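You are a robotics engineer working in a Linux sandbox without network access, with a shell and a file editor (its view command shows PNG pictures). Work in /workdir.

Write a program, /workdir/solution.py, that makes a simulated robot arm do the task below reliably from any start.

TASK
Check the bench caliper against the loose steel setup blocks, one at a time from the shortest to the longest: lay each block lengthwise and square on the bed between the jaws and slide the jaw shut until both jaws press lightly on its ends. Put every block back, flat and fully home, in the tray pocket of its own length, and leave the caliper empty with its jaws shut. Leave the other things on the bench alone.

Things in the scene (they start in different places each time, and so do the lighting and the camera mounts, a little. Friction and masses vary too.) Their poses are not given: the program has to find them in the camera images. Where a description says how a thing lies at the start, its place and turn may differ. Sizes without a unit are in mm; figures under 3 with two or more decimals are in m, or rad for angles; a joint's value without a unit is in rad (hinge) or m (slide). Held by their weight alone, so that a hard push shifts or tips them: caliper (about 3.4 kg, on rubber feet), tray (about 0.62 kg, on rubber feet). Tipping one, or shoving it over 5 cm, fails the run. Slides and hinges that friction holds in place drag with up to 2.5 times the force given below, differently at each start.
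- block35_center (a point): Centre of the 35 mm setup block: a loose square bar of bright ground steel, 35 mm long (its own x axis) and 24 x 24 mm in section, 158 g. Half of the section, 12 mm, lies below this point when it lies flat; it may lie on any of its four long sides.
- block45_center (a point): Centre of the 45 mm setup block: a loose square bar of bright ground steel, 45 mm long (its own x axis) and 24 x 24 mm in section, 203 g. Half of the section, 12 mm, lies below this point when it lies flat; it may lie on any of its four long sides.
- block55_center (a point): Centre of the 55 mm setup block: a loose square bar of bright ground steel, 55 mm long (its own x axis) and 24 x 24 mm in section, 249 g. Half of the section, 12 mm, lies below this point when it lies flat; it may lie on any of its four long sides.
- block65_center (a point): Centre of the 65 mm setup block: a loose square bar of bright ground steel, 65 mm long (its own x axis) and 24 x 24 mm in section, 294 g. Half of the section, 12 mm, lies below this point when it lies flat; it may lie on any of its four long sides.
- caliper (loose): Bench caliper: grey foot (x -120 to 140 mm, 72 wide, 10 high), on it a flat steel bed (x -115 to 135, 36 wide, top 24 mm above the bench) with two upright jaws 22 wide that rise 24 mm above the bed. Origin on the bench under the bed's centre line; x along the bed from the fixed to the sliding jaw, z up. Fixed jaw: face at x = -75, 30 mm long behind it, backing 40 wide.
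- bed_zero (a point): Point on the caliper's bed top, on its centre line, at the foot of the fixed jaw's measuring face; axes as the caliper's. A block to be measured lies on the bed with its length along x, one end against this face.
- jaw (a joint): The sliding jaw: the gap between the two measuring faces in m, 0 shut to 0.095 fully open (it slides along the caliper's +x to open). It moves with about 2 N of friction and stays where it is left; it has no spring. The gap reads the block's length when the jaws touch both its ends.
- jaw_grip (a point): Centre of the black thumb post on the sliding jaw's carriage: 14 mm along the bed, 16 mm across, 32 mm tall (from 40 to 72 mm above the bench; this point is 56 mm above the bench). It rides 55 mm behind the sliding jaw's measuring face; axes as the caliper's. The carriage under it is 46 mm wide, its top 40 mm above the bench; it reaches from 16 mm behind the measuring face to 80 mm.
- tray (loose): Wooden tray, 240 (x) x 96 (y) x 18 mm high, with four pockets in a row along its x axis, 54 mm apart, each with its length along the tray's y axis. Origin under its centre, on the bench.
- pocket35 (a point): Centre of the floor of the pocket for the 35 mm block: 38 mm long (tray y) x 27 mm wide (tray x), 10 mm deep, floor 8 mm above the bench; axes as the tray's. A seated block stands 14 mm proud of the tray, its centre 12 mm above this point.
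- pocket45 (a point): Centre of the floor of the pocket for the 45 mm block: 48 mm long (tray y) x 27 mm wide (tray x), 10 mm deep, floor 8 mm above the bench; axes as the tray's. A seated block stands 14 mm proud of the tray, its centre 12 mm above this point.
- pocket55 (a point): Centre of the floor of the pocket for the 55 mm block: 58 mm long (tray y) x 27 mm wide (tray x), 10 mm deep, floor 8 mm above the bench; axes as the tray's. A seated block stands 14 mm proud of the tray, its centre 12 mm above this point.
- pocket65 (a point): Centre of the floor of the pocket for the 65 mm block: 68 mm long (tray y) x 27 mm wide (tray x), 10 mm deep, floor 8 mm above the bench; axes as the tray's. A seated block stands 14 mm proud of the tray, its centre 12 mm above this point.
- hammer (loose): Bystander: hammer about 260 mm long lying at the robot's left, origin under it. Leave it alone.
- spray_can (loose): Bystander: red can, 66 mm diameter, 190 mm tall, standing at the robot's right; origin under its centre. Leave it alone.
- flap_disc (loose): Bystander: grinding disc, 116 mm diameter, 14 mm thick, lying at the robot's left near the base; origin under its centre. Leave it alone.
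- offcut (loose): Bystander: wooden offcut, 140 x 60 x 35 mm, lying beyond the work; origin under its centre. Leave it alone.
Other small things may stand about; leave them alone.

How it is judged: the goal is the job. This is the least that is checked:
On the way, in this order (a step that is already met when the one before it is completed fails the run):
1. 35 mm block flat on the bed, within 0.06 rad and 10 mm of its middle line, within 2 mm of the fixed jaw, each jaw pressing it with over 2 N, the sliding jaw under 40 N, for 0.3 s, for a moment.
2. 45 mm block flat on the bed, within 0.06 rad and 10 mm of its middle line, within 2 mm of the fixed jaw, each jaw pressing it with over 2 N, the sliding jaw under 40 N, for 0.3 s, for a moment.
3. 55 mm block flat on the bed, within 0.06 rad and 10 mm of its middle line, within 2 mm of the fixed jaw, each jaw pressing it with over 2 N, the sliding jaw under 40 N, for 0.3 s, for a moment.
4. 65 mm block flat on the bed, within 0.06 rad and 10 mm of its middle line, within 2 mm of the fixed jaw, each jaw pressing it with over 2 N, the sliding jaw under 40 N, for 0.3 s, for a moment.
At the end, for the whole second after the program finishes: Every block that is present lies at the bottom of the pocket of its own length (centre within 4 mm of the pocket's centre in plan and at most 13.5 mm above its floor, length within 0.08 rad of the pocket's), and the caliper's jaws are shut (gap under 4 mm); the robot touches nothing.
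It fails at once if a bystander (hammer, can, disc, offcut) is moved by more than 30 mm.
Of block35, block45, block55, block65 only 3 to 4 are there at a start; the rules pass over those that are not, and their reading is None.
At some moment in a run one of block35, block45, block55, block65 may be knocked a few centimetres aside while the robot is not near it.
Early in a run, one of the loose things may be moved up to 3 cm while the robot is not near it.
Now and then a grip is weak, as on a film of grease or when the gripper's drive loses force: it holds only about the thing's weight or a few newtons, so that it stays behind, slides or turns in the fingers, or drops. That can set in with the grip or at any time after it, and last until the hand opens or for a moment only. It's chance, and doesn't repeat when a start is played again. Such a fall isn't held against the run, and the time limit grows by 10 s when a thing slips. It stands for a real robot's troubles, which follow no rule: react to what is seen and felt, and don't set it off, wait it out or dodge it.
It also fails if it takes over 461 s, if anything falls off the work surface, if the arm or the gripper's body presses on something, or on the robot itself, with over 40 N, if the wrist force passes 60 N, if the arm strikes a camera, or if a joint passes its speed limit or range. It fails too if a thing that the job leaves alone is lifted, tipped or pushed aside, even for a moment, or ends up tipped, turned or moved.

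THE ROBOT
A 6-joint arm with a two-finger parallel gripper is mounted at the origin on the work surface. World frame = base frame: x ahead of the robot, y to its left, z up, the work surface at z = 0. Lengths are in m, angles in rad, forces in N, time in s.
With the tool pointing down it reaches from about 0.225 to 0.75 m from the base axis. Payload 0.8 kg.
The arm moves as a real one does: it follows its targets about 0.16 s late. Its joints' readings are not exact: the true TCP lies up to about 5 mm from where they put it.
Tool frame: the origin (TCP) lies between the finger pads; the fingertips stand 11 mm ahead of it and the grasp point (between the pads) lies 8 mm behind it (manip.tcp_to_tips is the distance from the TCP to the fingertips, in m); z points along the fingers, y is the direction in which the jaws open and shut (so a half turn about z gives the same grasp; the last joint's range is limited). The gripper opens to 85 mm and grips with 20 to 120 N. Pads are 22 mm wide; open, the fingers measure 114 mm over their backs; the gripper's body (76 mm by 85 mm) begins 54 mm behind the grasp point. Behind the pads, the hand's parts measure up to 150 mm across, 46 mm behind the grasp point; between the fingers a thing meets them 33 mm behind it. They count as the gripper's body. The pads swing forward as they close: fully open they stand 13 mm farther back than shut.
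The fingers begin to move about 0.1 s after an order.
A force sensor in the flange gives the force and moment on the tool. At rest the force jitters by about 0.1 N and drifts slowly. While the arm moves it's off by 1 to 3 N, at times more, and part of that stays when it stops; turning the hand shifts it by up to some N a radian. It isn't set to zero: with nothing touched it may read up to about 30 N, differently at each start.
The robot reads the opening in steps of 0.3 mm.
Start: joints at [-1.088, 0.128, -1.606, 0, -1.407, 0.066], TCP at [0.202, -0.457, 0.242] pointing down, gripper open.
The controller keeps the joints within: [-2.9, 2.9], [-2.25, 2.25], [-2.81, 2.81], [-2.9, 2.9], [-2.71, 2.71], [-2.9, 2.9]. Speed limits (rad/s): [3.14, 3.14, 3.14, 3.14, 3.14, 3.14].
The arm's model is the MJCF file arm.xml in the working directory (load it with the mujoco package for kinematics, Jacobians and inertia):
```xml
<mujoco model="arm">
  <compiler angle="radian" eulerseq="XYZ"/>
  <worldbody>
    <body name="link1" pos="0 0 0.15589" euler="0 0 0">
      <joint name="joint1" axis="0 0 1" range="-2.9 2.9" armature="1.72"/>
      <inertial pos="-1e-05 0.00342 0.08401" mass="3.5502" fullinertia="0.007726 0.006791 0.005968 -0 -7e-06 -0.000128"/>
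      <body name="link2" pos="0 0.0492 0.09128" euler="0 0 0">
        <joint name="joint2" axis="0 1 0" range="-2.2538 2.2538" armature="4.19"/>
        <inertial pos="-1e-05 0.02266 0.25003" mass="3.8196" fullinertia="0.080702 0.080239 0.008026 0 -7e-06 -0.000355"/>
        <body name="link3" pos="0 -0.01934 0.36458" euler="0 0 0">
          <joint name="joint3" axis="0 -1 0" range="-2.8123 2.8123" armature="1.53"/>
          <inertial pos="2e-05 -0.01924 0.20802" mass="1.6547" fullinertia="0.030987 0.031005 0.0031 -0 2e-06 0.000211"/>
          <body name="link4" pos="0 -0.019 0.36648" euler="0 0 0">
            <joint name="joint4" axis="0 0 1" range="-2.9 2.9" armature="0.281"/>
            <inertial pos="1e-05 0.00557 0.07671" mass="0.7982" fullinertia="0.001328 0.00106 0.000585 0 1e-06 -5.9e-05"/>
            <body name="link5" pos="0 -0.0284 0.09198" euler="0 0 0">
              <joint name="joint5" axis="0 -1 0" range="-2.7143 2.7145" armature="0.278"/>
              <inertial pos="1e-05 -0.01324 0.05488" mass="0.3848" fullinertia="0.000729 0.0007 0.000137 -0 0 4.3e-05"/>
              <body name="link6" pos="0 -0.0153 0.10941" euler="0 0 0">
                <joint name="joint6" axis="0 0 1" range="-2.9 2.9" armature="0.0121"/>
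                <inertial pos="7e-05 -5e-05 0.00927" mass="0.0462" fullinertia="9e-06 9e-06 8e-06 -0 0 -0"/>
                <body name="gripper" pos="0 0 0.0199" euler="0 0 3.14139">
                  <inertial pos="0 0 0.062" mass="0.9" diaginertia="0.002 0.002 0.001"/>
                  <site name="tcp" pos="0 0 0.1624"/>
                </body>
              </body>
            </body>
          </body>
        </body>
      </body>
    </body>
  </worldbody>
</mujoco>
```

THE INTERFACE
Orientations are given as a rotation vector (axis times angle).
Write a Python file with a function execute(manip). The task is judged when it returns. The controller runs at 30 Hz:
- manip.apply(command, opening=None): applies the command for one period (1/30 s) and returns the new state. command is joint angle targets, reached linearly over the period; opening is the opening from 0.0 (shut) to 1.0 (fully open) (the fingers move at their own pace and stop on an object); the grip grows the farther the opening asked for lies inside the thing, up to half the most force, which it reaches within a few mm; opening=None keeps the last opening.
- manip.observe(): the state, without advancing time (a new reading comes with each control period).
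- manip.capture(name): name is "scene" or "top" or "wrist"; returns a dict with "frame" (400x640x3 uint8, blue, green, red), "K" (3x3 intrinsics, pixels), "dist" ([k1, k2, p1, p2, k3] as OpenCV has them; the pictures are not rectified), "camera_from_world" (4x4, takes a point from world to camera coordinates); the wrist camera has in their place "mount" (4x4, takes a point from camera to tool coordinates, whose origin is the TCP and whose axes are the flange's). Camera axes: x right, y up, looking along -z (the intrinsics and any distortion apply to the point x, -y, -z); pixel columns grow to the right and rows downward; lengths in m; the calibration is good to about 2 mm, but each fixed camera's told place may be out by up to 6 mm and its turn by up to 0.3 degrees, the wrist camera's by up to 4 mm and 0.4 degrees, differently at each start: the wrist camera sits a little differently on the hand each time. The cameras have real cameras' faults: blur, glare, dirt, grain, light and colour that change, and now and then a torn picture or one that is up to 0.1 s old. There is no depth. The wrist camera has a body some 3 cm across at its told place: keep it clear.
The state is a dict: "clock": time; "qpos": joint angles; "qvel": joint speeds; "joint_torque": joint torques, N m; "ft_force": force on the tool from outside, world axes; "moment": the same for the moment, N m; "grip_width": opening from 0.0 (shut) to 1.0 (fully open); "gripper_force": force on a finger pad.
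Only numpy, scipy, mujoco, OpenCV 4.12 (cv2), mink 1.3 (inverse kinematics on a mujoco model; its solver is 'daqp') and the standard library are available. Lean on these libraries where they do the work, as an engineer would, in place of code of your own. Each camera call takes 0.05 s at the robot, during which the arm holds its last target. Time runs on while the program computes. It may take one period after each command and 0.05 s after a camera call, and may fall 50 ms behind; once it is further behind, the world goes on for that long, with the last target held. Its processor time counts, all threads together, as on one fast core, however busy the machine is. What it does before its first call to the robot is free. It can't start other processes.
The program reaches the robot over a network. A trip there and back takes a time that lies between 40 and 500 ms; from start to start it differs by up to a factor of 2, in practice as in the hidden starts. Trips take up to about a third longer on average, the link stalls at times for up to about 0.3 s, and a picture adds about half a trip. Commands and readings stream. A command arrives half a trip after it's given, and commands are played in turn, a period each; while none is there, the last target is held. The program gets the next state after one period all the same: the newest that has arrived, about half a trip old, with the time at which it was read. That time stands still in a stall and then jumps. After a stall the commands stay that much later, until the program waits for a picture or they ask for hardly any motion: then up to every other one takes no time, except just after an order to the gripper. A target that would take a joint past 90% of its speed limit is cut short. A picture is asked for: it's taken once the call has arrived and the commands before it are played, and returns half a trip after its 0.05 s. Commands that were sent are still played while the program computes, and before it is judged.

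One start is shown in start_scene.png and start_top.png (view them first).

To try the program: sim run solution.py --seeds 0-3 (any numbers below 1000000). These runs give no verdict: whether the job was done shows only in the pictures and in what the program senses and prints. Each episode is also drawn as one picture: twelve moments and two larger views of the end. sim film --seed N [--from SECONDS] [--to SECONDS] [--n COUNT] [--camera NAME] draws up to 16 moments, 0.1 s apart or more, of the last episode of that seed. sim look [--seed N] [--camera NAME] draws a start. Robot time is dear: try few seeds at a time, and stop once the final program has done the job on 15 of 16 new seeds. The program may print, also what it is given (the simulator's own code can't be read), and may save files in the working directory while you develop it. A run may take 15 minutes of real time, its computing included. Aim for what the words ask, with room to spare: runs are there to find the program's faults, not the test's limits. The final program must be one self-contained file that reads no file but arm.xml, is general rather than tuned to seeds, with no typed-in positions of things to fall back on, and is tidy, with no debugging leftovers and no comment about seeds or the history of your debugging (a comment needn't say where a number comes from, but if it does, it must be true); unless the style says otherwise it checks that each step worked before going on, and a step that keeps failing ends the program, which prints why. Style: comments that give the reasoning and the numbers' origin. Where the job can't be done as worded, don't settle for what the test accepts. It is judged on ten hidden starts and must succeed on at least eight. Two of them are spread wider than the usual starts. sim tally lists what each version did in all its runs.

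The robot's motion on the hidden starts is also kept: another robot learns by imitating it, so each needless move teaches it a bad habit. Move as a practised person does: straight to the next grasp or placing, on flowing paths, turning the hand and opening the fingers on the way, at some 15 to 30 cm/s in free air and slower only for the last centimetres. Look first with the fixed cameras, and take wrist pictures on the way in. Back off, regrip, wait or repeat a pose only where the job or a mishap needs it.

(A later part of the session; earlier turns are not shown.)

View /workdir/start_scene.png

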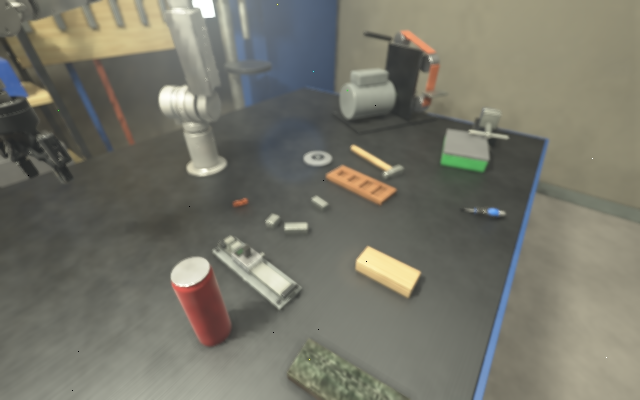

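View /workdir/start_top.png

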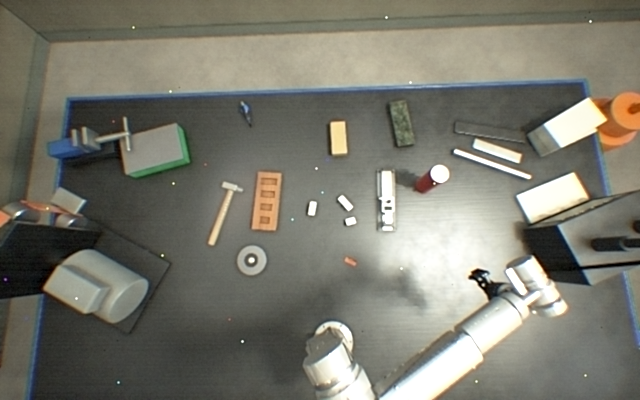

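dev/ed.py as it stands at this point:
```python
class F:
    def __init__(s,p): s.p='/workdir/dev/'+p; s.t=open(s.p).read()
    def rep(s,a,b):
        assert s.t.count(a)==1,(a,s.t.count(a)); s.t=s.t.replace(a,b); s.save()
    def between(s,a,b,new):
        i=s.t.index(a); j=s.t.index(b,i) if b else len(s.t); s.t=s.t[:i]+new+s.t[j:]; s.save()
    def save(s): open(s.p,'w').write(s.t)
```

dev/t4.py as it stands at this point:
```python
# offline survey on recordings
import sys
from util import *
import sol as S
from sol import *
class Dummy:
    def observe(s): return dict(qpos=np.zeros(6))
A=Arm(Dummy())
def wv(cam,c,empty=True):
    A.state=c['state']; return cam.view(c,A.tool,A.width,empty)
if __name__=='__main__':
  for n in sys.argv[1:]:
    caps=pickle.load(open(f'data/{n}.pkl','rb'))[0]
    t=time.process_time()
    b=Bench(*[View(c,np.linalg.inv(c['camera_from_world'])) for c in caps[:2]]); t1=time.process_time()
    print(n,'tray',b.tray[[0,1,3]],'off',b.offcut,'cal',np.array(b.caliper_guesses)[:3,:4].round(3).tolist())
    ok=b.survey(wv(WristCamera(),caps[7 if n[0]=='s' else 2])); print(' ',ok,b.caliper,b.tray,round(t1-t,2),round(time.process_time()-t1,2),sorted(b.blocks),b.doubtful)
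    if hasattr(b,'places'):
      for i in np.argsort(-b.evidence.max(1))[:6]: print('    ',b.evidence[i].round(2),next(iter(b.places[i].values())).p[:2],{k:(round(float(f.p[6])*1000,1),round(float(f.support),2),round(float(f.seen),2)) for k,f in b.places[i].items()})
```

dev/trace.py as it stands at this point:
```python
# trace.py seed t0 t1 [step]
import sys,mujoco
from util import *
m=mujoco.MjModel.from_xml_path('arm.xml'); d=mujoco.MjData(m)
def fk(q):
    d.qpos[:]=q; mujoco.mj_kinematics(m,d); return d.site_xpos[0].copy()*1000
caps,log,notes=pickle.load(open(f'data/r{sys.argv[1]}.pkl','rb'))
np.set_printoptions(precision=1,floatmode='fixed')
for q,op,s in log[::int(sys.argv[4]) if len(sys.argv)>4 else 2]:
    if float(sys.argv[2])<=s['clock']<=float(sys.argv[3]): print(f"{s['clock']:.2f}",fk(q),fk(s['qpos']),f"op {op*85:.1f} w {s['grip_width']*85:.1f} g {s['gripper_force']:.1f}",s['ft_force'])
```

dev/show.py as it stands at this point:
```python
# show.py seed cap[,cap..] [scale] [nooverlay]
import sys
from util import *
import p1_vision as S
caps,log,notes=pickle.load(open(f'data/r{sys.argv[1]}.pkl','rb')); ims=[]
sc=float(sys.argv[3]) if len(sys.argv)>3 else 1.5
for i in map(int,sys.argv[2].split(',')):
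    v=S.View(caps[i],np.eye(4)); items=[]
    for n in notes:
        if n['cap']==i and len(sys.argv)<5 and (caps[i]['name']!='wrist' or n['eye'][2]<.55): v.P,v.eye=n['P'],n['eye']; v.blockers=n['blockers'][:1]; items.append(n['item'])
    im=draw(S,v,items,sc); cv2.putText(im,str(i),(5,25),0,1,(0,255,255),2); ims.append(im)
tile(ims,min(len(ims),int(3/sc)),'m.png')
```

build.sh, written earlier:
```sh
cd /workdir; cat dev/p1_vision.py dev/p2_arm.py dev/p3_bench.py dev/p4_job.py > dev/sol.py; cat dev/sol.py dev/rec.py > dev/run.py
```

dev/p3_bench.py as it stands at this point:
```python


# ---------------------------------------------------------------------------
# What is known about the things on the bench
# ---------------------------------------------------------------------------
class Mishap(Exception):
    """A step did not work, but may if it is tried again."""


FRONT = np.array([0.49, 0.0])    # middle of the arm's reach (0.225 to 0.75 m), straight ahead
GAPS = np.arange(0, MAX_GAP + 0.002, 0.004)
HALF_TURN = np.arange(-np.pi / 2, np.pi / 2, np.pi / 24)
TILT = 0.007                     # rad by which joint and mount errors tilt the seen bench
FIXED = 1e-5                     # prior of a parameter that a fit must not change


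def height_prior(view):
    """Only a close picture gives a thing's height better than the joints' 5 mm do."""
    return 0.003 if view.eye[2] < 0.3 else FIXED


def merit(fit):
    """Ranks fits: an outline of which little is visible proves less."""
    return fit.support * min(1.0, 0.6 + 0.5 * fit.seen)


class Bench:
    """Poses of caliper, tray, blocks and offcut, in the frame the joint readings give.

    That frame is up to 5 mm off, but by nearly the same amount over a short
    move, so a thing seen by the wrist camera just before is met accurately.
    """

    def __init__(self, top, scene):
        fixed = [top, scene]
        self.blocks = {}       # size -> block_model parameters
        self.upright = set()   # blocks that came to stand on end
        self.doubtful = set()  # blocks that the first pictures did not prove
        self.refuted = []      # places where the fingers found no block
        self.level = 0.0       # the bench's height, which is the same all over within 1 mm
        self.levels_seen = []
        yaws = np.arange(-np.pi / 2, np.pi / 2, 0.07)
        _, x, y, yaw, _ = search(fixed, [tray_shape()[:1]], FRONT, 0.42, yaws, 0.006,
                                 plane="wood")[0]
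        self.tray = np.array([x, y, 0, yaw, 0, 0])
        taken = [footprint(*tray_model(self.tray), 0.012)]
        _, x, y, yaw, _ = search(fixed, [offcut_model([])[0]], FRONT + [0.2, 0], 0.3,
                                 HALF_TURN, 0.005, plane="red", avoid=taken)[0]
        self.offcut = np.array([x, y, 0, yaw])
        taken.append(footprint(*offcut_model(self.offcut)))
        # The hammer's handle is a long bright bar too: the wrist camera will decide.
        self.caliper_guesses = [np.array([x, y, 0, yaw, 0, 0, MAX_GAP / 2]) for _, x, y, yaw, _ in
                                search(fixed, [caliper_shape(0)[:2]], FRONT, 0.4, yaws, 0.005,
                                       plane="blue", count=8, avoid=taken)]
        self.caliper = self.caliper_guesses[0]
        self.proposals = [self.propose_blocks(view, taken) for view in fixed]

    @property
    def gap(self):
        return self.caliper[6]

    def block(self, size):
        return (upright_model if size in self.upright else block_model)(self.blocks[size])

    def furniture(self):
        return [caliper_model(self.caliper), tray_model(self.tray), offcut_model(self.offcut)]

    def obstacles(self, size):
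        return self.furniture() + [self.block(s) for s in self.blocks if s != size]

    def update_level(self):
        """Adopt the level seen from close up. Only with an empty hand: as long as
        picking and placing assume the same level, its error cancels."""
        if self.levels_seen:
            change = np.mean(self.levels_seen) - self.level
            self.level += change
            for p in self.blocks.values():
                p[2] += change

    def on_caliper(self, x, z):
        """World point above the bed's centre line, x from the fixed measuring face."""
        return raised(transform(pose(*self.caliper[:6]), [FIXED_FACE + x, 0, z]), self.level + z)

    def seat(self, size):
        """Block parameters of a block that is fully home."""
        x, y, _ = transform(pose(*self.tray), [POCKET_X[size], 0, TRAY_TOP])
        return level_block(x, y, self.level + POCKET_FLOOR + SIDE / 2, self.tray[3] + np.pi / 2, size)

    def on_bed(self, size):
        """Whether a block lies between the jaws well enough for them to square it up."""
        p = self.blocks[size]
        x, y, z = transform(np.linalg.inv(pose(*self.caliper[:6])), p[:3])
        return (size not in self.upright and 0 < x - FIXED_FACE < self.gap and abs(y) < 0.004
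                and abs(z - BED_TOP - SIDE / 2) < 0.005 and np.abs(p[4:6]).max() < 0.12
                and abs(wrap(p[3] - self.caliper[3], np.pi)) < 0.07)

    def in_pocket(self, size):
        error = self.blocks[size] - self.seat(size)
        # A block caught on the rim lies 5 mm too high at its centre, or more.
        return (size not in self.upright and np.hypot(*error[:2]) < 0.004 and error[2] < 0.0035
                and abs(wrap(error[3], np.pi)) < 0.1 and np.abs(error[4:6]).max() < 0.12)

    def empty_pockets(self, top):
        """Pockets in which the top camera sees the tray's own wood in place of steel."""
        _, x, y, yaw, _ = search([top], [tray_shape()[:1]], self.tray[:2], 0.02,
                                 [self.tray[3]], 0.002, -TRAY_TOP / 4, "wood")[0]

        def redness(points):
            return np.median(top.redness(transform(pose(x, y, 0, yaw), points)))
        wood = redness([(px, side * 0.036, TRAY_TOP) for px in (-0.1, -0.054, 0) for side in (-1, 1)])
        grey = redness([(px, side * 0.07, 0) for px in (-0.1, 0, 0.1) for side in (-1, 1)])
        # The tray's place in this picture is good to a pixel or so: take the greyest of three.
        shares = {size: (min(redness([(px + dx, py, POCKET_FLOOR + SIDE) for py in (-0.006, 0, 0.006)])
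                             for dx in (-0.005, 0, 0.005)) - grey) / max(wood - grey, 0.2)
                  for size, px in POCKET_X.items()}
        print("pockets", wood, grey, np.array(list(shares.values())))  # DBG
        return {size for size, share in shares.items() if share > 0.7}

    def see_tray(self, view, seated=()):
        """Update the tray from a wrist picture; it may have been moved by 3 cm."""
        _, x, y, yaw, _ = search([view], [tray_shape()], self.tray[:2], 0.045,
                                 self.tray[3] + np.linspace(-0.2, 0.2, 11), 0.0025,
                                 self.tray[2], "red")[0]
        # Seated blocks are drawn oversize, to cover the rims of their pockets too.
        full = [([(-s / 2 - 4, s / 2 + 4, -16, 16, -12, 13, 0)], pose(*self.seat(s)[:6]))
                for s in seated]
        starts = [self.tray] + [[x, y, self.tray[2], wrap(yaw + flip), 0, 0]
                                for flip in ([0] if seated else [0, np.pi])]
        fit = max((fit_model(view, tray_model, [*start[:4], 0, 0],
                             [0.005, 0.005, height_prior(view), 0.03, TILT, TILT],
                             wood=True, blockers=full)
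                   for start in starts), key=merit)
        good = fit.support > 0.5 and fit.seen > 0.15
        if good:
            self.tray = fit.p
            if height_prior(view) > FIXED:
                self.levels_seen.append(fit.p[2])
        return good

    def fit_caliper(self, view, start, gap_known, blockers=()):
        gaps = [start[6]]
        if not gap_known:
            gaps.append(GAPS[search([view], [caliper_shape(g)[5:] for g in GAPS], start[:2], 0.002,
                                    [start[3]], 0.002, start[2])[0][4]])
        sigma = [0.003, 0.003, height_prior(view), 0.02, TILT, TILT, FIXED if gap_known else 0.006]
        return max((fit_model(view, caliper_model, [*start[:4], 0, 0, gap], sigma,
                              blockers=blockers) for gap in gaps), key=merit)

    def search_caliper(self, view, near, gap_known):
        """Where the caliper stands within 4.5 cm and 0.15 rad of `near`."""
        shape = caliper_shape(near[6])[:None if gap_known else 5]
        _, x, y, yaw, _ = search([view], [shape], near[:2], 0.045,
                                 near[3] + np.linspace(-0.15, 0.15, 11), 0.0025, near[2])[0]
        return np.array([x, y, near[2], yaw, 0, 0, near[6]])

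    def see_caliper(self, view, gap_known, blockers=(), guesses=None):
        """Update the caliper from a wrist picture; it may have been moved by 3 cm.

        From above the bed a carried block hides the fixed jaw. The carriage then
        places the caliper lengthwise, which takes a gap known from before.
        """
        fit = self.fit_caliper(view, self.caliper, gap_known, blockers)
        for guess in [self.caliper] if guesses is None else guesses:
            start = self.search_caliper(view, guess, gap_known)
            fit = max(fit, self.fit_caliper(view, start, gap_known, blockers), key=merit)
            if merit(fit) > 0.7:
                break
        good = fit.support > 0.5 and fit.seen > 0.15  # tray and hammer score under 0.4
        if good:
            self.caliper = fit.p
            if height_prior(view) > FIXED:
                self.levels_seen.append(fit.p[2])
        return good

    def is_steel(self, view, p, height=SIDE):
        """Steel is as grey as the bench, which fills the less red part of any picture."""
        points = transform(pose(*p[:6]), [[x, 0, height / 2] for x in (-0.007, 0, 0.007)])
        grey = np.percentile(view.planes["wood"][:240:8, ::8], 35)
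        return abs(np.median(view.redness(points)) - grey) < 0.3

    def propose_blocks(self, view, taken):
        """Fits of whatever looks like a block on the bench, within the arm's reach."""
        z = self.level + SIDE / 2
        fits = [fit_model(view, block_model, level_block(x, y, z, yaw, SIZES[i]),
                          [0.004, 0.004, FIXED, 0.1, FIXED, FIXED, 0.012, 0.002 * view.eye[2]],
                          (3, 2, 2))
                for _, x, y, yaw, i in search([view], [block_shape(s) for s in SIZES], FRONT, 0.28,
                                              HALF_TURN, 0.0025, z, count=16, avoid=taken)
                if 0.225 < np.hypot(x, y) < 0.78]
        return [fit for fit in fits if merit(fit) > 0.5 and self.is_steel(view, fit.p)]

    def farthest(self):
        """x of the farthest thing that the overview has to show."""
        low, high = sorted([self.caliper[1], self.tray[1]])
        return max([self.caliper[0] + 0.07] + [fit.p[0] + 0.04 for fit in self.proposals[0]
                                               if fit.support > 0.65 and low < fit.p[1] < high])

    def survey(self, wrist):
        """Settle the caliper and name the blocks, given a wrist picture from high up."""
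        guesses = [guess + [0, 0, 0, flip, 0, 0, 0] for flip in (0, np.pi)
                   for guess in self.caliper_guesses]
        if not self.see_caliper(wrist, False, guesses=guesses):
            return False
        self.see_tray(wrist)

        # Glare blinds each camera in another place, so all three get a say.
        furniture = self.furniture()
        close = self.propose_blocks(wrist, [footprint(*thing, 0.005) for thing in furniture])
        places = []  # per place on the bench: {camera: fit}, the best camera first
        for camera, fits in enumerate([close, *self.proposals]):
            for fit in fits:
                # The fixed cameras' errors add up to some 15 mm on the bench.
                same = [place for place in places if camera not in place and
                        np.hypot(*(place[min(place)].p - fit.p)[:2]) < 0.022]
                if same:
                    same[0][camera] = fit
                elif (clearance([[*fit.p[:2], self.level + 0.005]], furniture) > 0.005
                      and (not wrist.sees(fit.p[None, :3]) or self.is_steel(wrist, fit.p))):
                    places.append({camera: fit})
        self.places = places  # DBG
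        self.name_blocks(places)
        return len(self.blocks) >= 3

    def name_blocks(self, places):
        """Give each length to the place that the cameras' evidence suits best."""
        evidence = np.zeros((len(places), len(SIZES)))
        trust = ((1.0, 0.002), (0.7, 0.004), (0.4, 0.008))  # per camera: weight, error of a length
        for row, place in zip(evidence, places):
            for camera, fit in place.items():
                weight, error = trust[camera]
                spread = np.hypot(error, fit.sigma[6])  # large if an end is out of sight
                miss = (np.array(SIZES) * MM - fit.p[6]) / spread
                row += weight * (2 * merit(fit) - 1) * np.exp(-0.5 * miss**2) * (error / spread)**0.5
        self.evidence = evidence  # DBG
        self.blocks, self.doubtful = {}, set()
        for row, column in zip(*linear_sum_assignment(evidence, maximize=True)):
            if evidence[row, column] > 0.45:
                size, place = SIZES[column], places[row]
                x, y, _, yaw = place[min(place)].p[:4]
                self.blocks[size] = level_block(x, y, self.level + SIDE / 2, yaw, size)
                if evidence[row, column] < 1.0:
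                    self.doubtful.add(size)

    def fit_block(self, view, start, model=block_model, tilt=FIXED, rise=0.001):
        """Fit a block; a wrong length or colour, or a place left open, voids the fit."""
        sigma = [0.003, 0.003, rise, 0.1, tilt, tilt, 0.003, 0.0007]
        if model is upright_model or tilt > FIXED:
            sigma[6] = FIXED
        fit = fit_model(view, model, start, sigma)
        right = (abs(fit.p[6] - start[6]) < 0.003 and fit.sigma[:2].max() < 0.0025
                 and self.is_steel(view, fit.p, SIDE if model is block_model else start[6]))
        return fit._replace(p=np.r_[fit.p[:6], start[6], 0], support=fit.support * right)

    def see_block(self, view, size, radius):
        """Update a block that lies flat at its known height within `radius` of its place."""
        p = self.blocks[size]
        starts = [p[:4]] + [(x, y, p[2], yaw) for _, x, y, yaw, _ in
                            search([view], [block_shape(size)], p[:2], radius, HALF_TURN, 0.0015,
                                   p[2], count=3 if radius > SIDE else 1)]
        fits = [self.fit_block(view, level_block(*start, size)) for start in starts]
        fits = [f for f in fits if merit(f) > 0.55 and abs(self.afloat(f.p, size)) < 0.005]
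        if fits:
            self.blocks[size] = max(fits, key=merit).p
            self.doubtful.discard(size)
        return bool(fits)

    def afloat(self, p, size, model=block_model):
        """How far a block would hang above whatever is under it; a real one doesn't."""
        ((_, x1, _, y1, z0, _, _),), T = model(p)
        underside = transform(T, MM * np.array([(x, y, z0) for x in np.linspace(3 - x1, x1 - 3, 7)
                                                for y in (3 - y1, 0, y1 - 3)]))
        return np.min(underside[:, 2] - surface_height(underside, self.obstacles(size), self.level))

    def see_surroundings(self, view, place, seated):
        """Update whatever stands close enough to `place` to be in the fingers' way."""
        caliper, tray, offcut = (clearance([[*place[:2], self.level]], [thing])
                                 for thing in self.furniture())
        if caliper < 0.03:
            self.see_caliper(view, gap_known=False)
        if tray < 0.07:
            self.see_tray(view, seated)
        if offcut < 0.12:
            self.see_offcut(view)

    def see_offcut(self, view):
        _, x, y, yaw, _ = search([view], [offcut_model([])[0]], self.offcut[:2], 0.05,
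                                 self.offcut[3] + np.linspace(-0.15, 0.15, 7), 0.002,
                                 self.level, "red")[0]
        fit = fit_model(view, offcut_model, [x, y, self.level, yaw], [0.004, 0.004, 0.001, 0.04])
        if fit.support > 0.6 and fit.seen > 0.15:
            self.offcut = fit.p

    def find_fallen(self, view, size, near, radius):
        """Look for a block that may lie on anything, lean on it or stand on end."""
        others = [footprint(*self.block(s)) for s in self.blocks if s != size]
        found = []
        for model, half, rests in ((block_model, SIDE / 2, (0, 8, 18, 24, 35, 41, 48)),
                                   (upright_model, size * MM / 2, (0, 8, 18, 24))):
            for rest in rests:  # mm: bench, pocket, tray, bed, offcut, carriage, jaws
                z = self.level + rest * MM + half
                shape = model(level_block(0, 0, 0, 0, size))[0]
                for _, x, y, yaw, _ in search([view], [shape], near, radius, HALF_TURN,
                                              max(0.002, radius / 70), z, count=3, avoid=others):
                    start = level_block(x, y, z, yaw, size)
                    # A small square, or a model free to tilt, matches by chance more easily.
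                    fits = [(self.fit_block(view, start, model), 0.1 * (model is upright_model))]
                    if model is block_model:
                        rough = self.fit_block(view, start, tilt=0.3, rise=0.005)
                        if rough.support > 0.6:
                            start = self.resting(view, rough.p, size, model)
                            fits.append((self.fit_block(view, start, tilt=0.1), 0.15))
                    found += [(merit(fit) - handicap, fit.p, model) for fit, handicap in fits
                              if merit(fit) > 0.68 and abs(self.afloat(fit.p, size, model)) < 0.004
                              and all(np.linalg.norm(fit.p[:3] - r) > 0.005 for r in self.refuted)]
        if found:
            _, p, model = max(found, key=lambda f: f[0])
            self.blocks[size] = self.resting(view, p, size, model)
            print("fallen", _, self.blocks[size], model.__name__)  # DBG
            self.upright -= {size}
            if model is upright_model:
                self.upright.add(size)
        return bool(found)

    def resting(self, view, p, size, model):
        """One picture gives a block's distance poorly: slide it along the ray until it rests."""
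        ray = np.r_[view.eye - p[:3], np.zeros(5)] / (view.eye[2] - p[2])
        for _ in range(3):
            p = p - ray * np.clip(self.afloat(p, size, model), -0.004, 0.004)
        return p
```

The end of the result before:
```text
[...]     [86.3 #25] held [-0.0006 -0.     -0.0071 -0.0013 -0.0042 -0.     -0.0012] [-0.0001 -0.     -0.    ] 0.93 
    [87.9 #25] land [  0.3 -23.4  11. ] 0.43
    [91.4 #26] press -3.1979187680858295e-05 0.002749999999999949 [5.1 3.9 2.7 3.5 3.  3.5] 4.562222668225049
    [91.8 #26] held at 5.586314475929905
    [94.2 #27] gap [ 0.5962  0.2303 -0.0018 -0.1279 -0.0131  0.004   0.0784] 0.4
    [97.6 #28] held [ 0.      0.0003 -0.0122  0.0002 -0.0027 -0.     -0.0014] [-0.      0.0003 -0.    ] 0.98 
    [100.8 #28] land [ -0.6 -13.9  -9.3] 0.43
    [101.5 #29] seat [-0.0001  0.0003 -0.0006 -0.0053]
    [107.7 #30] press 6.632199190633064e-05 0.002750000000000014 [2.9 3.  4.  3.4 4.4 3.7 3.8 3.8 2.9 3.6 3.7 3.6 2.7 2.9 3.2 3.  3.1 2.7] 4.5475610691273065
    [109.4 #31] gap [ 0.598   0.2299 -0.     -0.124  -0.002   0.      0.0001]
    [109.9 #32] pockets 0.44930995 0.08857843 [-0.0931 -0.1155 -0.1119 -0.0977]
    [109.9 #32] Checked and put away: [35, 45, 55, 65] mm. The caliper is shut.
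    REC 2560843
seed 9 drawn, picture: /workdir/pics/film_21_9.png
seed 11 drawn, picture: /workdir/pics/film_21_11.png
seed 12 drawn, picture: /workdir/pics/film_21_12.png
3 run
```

```bash
cd /workdir/dev; python - <<'E'
from ed import F
f=F('p3_bench.py')
f.rep("FRONT, 0.28,","FRONT, 0.34,"); f.rep("np.hypot(x, y) < 0.78","np.hypot(x, y) < 0.8"); f.rep("count=16","count=20")
E
cd ..; sh dev/build.sh; python dev/t4.py r2 r3 r4 r5 r6 r7 r8 r9 r11 r12 | awk '/^r/{k=0;print $1} {k++} k==2||k>5' | cut -c1-190; python dev/trace.py 7 74.3 79.5 8; python dev/trace.py 12 38 43 5;  python dev/show.py 12 2,12,13,18
```

View /workdir/m.png

```text
r2
  True [ 0.6611 -0.1472  0.      0.1393 -0.0071 -0.0081  0.0641] [ 0.4983  0.2602 -0.      0.1093 -0.0006 -0.0032] 1.75 0.9 [35, 45, 65] set()
     [0.71 0.   0.   0.  ] [0.6476 0.4298] {0: (35.2, 0.9, 0.81)}
     [0.18 0.05 0.   0.  ] [0.6212 0.3668] {0: (34.2, 0.76, 0.56)}
     [0.15 0.08 0.02 0.  ] [0.6454 0.4023] {2: (34.1, 0.71, 0.94)}
r3
  True [ 0.5528  0.3124  0.      0.0423 -0.003   0.0026  0.0068] [ 0.4848 -0.2293  0.     -0.1347 -0.0029 -0.0173] 1.81 0.81 [35, 45, 55, 65] set()
     [0.12 1.73 0.39 0.03] [0.6683 0.1501] {0: (45.2, 0.98, 1.0), 1: (47.9, 0.95, 1.0), 2: (47.3, 0.91, 1.0)}
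     [0.34 0.04 0.18 0.22] [0.6588 0.2487] {0: (34.8, 0.7, 1.0), 2: (61.3, 0.81, 1.0)}
     [0.31 0.12 0.02 0.  ] [0.6605 0.4001] {0: (35.1, 0.56, 1.0), 2: (35.6, 0.77, 1.0)}
r4
  True [ 0.5848 -0.213   0.     -0.1614 -0.0025 -0.0009  0.0233] [ 0.5648  0.2056  0.     -0.1197 -0.0014  0.0063] 1.93 0.85 [35, 45, 55, 65] set()
     [0.25 1.85 0.22 0.03] [0.6113 0.0245] {0: (44.5, 0.99, 1.0), 1: (43.2, 0.98, 1.0), 2: (46.4, 0.94, 1.0)}
     [0.   0.23 0.41 0.  ] [ 0.2939 -0.0788] {1: (51.2, 0.95, 1.0)}
     [0.   0.02 0.41 0.08] [ 0.4623 -0.1827] {1: (56.4, 0.83, 1.0)}
r5
  True [ 0.5845  0.197  -0.     -0.0823  0.0025 -0.0002  0.0052] [ 0.5043 -0.2273  0.     -0.1846 -0.0013 -0.0155] 2.05 0.82 [35, 45, 55, 65] set()
     [1.59 0.05 0.   0.  ] [0.6173 0.0327] {0: (35.0, 0.99, 1.0), 1: (34.9, 0.98, 1.0)}
     [0.55 0.29 0.01 0.  ] [0.7044 0.3689] {0: (35.0, 0.61, 1.0), 1: (40.1, 0.85, 0.88), 2: (23.4, 0.72, 1.0)}
     [0.24 0.06 0.   0.01] [ 0.5717 -0.1447] {0: (71.9, 0.63, 1.0), 2: (30.5, 0.87, 0.75)}
r6
  True [ 0.5825 -0.3003  0.     -0.0467 -0.0015 -0.0036  0.0162] [ 0.615   0.1925 -0.     -0.0548  0.002   0.0088] 1.9 1.01 [35, 45, 55, 65] set()
     [1.75 0.35 0.08 0.01] [0.4543 0.1067] {0: (34.4, 0.99, 1.0), 1: (36.0, 0.98, 1.0), 2: (41.0, 0.88, 1.0)}
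     [0.39 0.22 0.01 0.  ] [0.6022 0.4586] {1: (38.1, 0.89, 0.78)}
     [0.11 0.   0.   0.  ] [0.4451 0.4334] {1: (29.9, 0.65, 0.94)}
r7
  True [ 0.4753  0.2696  0.     -0.0978  0.0031  0.0033  0.0477] [ 0.4674 -0.2041  0.      0.1305  0.0079 -0.0153] 1.81 0.76 [35, 45, 55, 65] set()
     [1.79 0.26 0.02 0.  ] [0.5987 0.0992] {0: (35.2, 0.99, 1.0), 1: (36.6, 0.97, 1.0), 2: (35.7, 0.85, 1.0)}
     [0.8  0.28 0.05 0.  ] [0.6638 0.3669] {0: (34.3, 0.7, 1.0), 1: (37.4, 0.77, 0.88), 2: (41.1, 0.74, 1.0)}
     [0.19 0.1  0.02 0.  ] [0.4285 0.3168] {2: (35.3, 0.75, 1.0)}
r8
  True [ 0.6056 -0.2379  0.      0.1178 -0.0057 -0.0096  0.0576] [ 0.5567  0.2008 -0.     -0.0462 -0.0061  0.0053] 1.88 0.77 [35, 45, 65] set()
     [0.39 0.47 0.01 0.  ] [0.6857 0.3013] {0: (47.1, 0.76, 1.0), 1: (37.8, 0.76, 1.0), 2: (33.9, 0.65, 0.94)}
     [0.07 0.05 0.   0.  ] [0.363  0.3845] {0: (47.0, 0.54, 1.0), 1: (25.7, 0.94, 1.0)}
     [0.06 0.   0.   0.  ] [0.71   0.3609] {1: (26.2, 0.75, 1.0)}
r9
  True [ 0.5703  0.2904  0.      0.1161 -0.0056  0.0011  0.0833] [ 0.5975 -0.2082  0.      0.1644 -0.0004 -0.0196] 1.92 0.94 [35, 45, 55, 65] set()
     [0.   0.   0.02 1.46] [0.5213 0.1252] {0: (65.3, 0.99, 1.0), 1: (66.4, 0.92, 1.0)}
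     [0.   0.17 0.48 0.01] [ 0.3057 -0.0759] {1: (52.1, 0.95, 1.0)}
     [0.33 0.01 0.   0.  ] [0.5307 0.1085] {1: (30.6, 0.92, 0.75)}
r11
  True [ 0.4459 -0.26    0.     -0.1831 -0.0098 -0.0109  0.0793] [ 0.5462  0.1678 -0.     -0.1394 -0.0025  0.0031] 2.35 0.95 [35, 45, 55, 65] set()
     [1.27 0.17 0.02 0.  ] [ 0.4373 -0.0769] {0: (35.4, 0.99, 1.0), 2: (35.6, 0.93, 1.0)}
     [0.25 0.07 0.01 0.  ] [0.6096 0.4554] {1: (28.2, 0.76, 0.81), 2: (35.2, 0.66, 1.0)}
     [0.13 0.01 0.   0.  ] [0.3698 0.4647] {1: (33.2, 0.67, 0.62)}
r12
  True [ 0.5996  0.2293  0.     -0.1223 -0.001   0.0036  0.0228] [ 0.6418 -0.0817  0.     -0.1516 -0.0074  0.0036] 1.73 0.77 [35, 45, 55, 65] set()
     [0.06 1.66 0.43 0.17] [0.476  0.0631] {0: (46.0, 0.99, 1.0), 1: (45.6, 0.99, 1.0), 2: (55.1, 0.95, 1.0)}
     [0.   0.   0.02 0.14] [0.5236 0.1827] {2: (73.6, 0.8, 1.0)}
     [0.05 0.1  0.05 0.01] [0.4978 0.1959] {2: (44.7, 0.63, 1.0)}
74.30 [393.4 -99.5 109.6] [393.5 -99.6 109.8] op 40.0 w 39.9 g 0.0 [ -0.4 -11.8   0.8]
74.58 [393.1 -98.7 109.6] [393.4 -99.5 109.6] op 40.0 w 39.9 g 0.0 [ -0.5 -11.8   0.8]
74.82 [392.3 -96.6 109.6] [393.4 -99.2 109.4] op 40.0 w 39.9 g 0.0 [  0.3 -11.7   1.6]
75.12 [391.4 -94.3 109.6] [392.8 -97.2 108.4] op 40.0 w 39.9 g 0.0 [  0.1 -11.9   1.5]
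75.38 [390.7 -91.9 109.8] [392.2 -94.7 108.4] op 40.0 w 39.9 g 0.0 [  0.5 -12.4   1.4]
75.65 [498.4  51.4 283.6] [393.0 -92.7 109.3] op 40.0 w 39.9 g 0.0 [  0.8 -10.5   0.9]
75.92 [390.2 -91.1  59.8] [ 383.3 -101.5  102.3] op 40.0 w 39.9 g 0.0 [ 0.9 -9.8 -0.9]
76.17 [390.2 -91.1  53.9] [ 380.6 -106.2   97.1] op 40.0 w 39.9 g 0.0 [ 0.9 -9.5  1.3]
76.44 [390.2 -91.1  51.9] [362.8 -84.2  59.8] op 40.0 w 39.9 g 0.0 [  0.2 -11.5  -0.3]
76.70 [390.2 -91.1  49.8] [362.7 -54.7  39.5] op 40.0 w 39.9 g 0.0 [  0.1 -10.0   0.6]
76.97 [390.2 -91.1  47.8] [385.0 -67.5  47.3] op 40.0 w 39.9 g 0.0 [  0.8 -10.7   0.9]
77.24 [390.2 -91.1  45.8] [389.7 -89.3  48.9] op 40.0 w 39.9 g 0.1 [ 0.8 -9.6  0.4]
77.52 [390.2 -91.1  43.8] [390.5 -90.9  48.0] op 40.0 w 39.9 g 0.8 [ 0.5 -9.3  2.9]
77.78 [390.2 -91.1  41.8] [390.7 -91.2  46.4] op 40.0 w 39.9 g 0.7 [  1.0 -10.3   2.4]
78.05 [390.2 -91.1  39.8] [390.5 -91.2  44.1] op 40.0 w 39.9 g 0.8 [  1.1 -10.5   3.1]
78.32 [390.2 -91.1  37.8] [389.6 -90.8  41.0] op 40.0 w 39.9 g 0.0 [  1.0 -10.5   0.6]
78.56 [390.2 -91.1  35.8] [389.6 -90.8  39.2] op 40.0 w 39.9 g 0.0 [  1.1 -10.1   0.7]
78.83 [390.2 -91.1  35.4] [389.9 -90.9  37.5] op 20.0 w 39.9 g 0.0 [  0.5 -10.3   0.9]
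79.09 [390.2 -91.1  35.4] [390.1 -91.0  35.8] op 20.0 w 39.9 g 0.0 [  0.9 -10.2  -0.1]
79.38 [390.2 -91.1  35.4] [390.2 -91.1  35.4] op 40.0 w 20.1 g 0.0 [  0.7 -10.0   0.2]
38.12 [533.1  83.1  27.6] [533.1  83.2  31.6] op 40.0 w 39.9 g 0.0 [ 6.4 16.5 -3.6]
38.26 [533.1  83.1  26.1] [533.1  83.2  30.2] op 40.0 w 39.9 g 0.0 [ 6.5 15.9 -3.4]
38.45 [533.1  83.1  24.5] [533.1  83.2  28.4] op 40.0 w 39.9 g 0.0 [ 6.3 16.4 -3.1]
38.60 [533.1  83.1  23.0] [533.1  83.2  27.0] op 40.0 w 39.9 g 0.0 [ 6.6 16.1 -3.4]
38.78 [533.1  83.1  21.5] [533.1  83.2  25.4] op 40.0 w 39.9 g 0.0 [ 6.4 15.7 -3.3]
38.95 [533.1  83.1  19.9] [533.1  83.2  23.9] op 40.0 w 39.9 g 0.0 [ 5.8 15.4 -2.8]
39.10 [533.1  83.1  18.4] [533.1  83.2  22.5] op 40.0 w 39.9 g 0.0 [ 6.7 16.1 -3.1]
39.27 [533.1  83.1  17.1] [533.1  83.2  20.9] op 40.0 w 39.9 g 0.0 [ 6.2 15.6 -2.7]
39.45 [533.1  83.1  17.0] [533.1  83.2  19.3] op 20.0 w 39.9 g 0.0 [ 6.8 16.0 -3.0]
39.58 [533.1  83.1  17.0] [533.1  83.2  18.0] op 20.0 w 39.9 g 0.0 [ 6.9 16.0 -3.8]
39.78 [533.1  83.1  17.0] [533.1  83.1  17.1] op 20.0 w 35.2 g 0.0 [ 6.6 16.3 -3.8]
39.92 [533.1  83.1  17.4] [533.4  83.2  17.3] op 20.0 w 22.4 g 62.3 [ 5.1 16.8  2.4]
40.12 [533.1  83.1  31.2] [533.4  83.2  17.3] op 20.0 w 22.4 g 62.3 [ 5.4 16.8  2.8]
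40.27 [533.1  83.1  66.6] [533.4  83.2  17.3] op 20.0 w 22.4 g 62.3 [ 5.0 16.6  2.7]
40.43 [533.6  86.0  98.4] [531.7  82.8  20.3] op 20.0 w 22.4 g 61.2 [ 6.8 15.8 -7.1]
40.62 [535.7  98.5 107.1] [531.9  82.9  47.5] op 20.0 w 23.2 g 24.7 [ 6.6 16.3 -5.8]
40.77 [537.2 106.9 107.1] [533.1  83.7  79.0] op 20.0 w 22.4 g 62.4 [ 6.0 15.6 -5.8]
40.94 [537.2 106.9 107.1] [534.9  91.0 101.8] op 20.0 w 22.4 g 62.5 [ 6.8 15.8 -4.5]
41.10 [537.2 106.9 107.1] [536.5 101.8 107.1] op 20.0 w 22.4 g 62.5 [ 6.6 16.0 -5.7]
41.27 [537.2 107.0 107.1] [536.9 106.0 107.7] op 20.0 w 22.4 g 62.5 [ 6.8 15.4 -5.3]
41.41 [538.1 112.2 107.1] [537.0 106.5 107.4] op 20.0 w 22.4 g 62.5 [ 7.2 15.8 -5.4]
41.61 [540.7 127.5 107.1] [537.1 106.7 107.2] op 20.0 w 22.4 g 62.5 [ 6.5 15.7 -5.6]
41.76 [544.1 146.9 107.1] [537.5 108.4 107.2] op 20.0 w 22.4 g 62.5 [ 6.9 15.2 -5.0]
41.92 [547.4 166.4 107.1] [538.9 116.5 107.2] op 20.0 w 22.4 g 62.6 [ 8.4 15.2 -6.1]
42.10 [550.8 185.9 107.1] [542.0 134.0 107.2] op 20.0 w 22.4 g 62.6 [ 7.7 15.8 -6.7]
42.28 [554.1 205.4 107.1] [545.6 154.9 107.2] op 20.0 w 22.4 g 62.6 [ 5.0 14.2 -5.5]
42.45 [557.2 223.7 107.1] [548.9 174.4 107.2] op 20.0 w 22.4 g 62.6 [ 4.9 14.0 -5.2]
42.61 [558.9 233.5 107.1] [552.1 192.9 107.1] op 20.0 w 22.4 g 62.6 [ 5.8 15.3 -5.9]
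42.76 [559.2 234.8 107.1] [555.1 210.3 107.1] op 20.0 w 22.4 g 62.6 [ 3.6 12.8 -5.8]
42.95 [559.2 234.8 107.1] [558.0 227.7 107.0] op 20.0 w 22.4 g 62.6 [ 5.1 15.0 -5.7]
```

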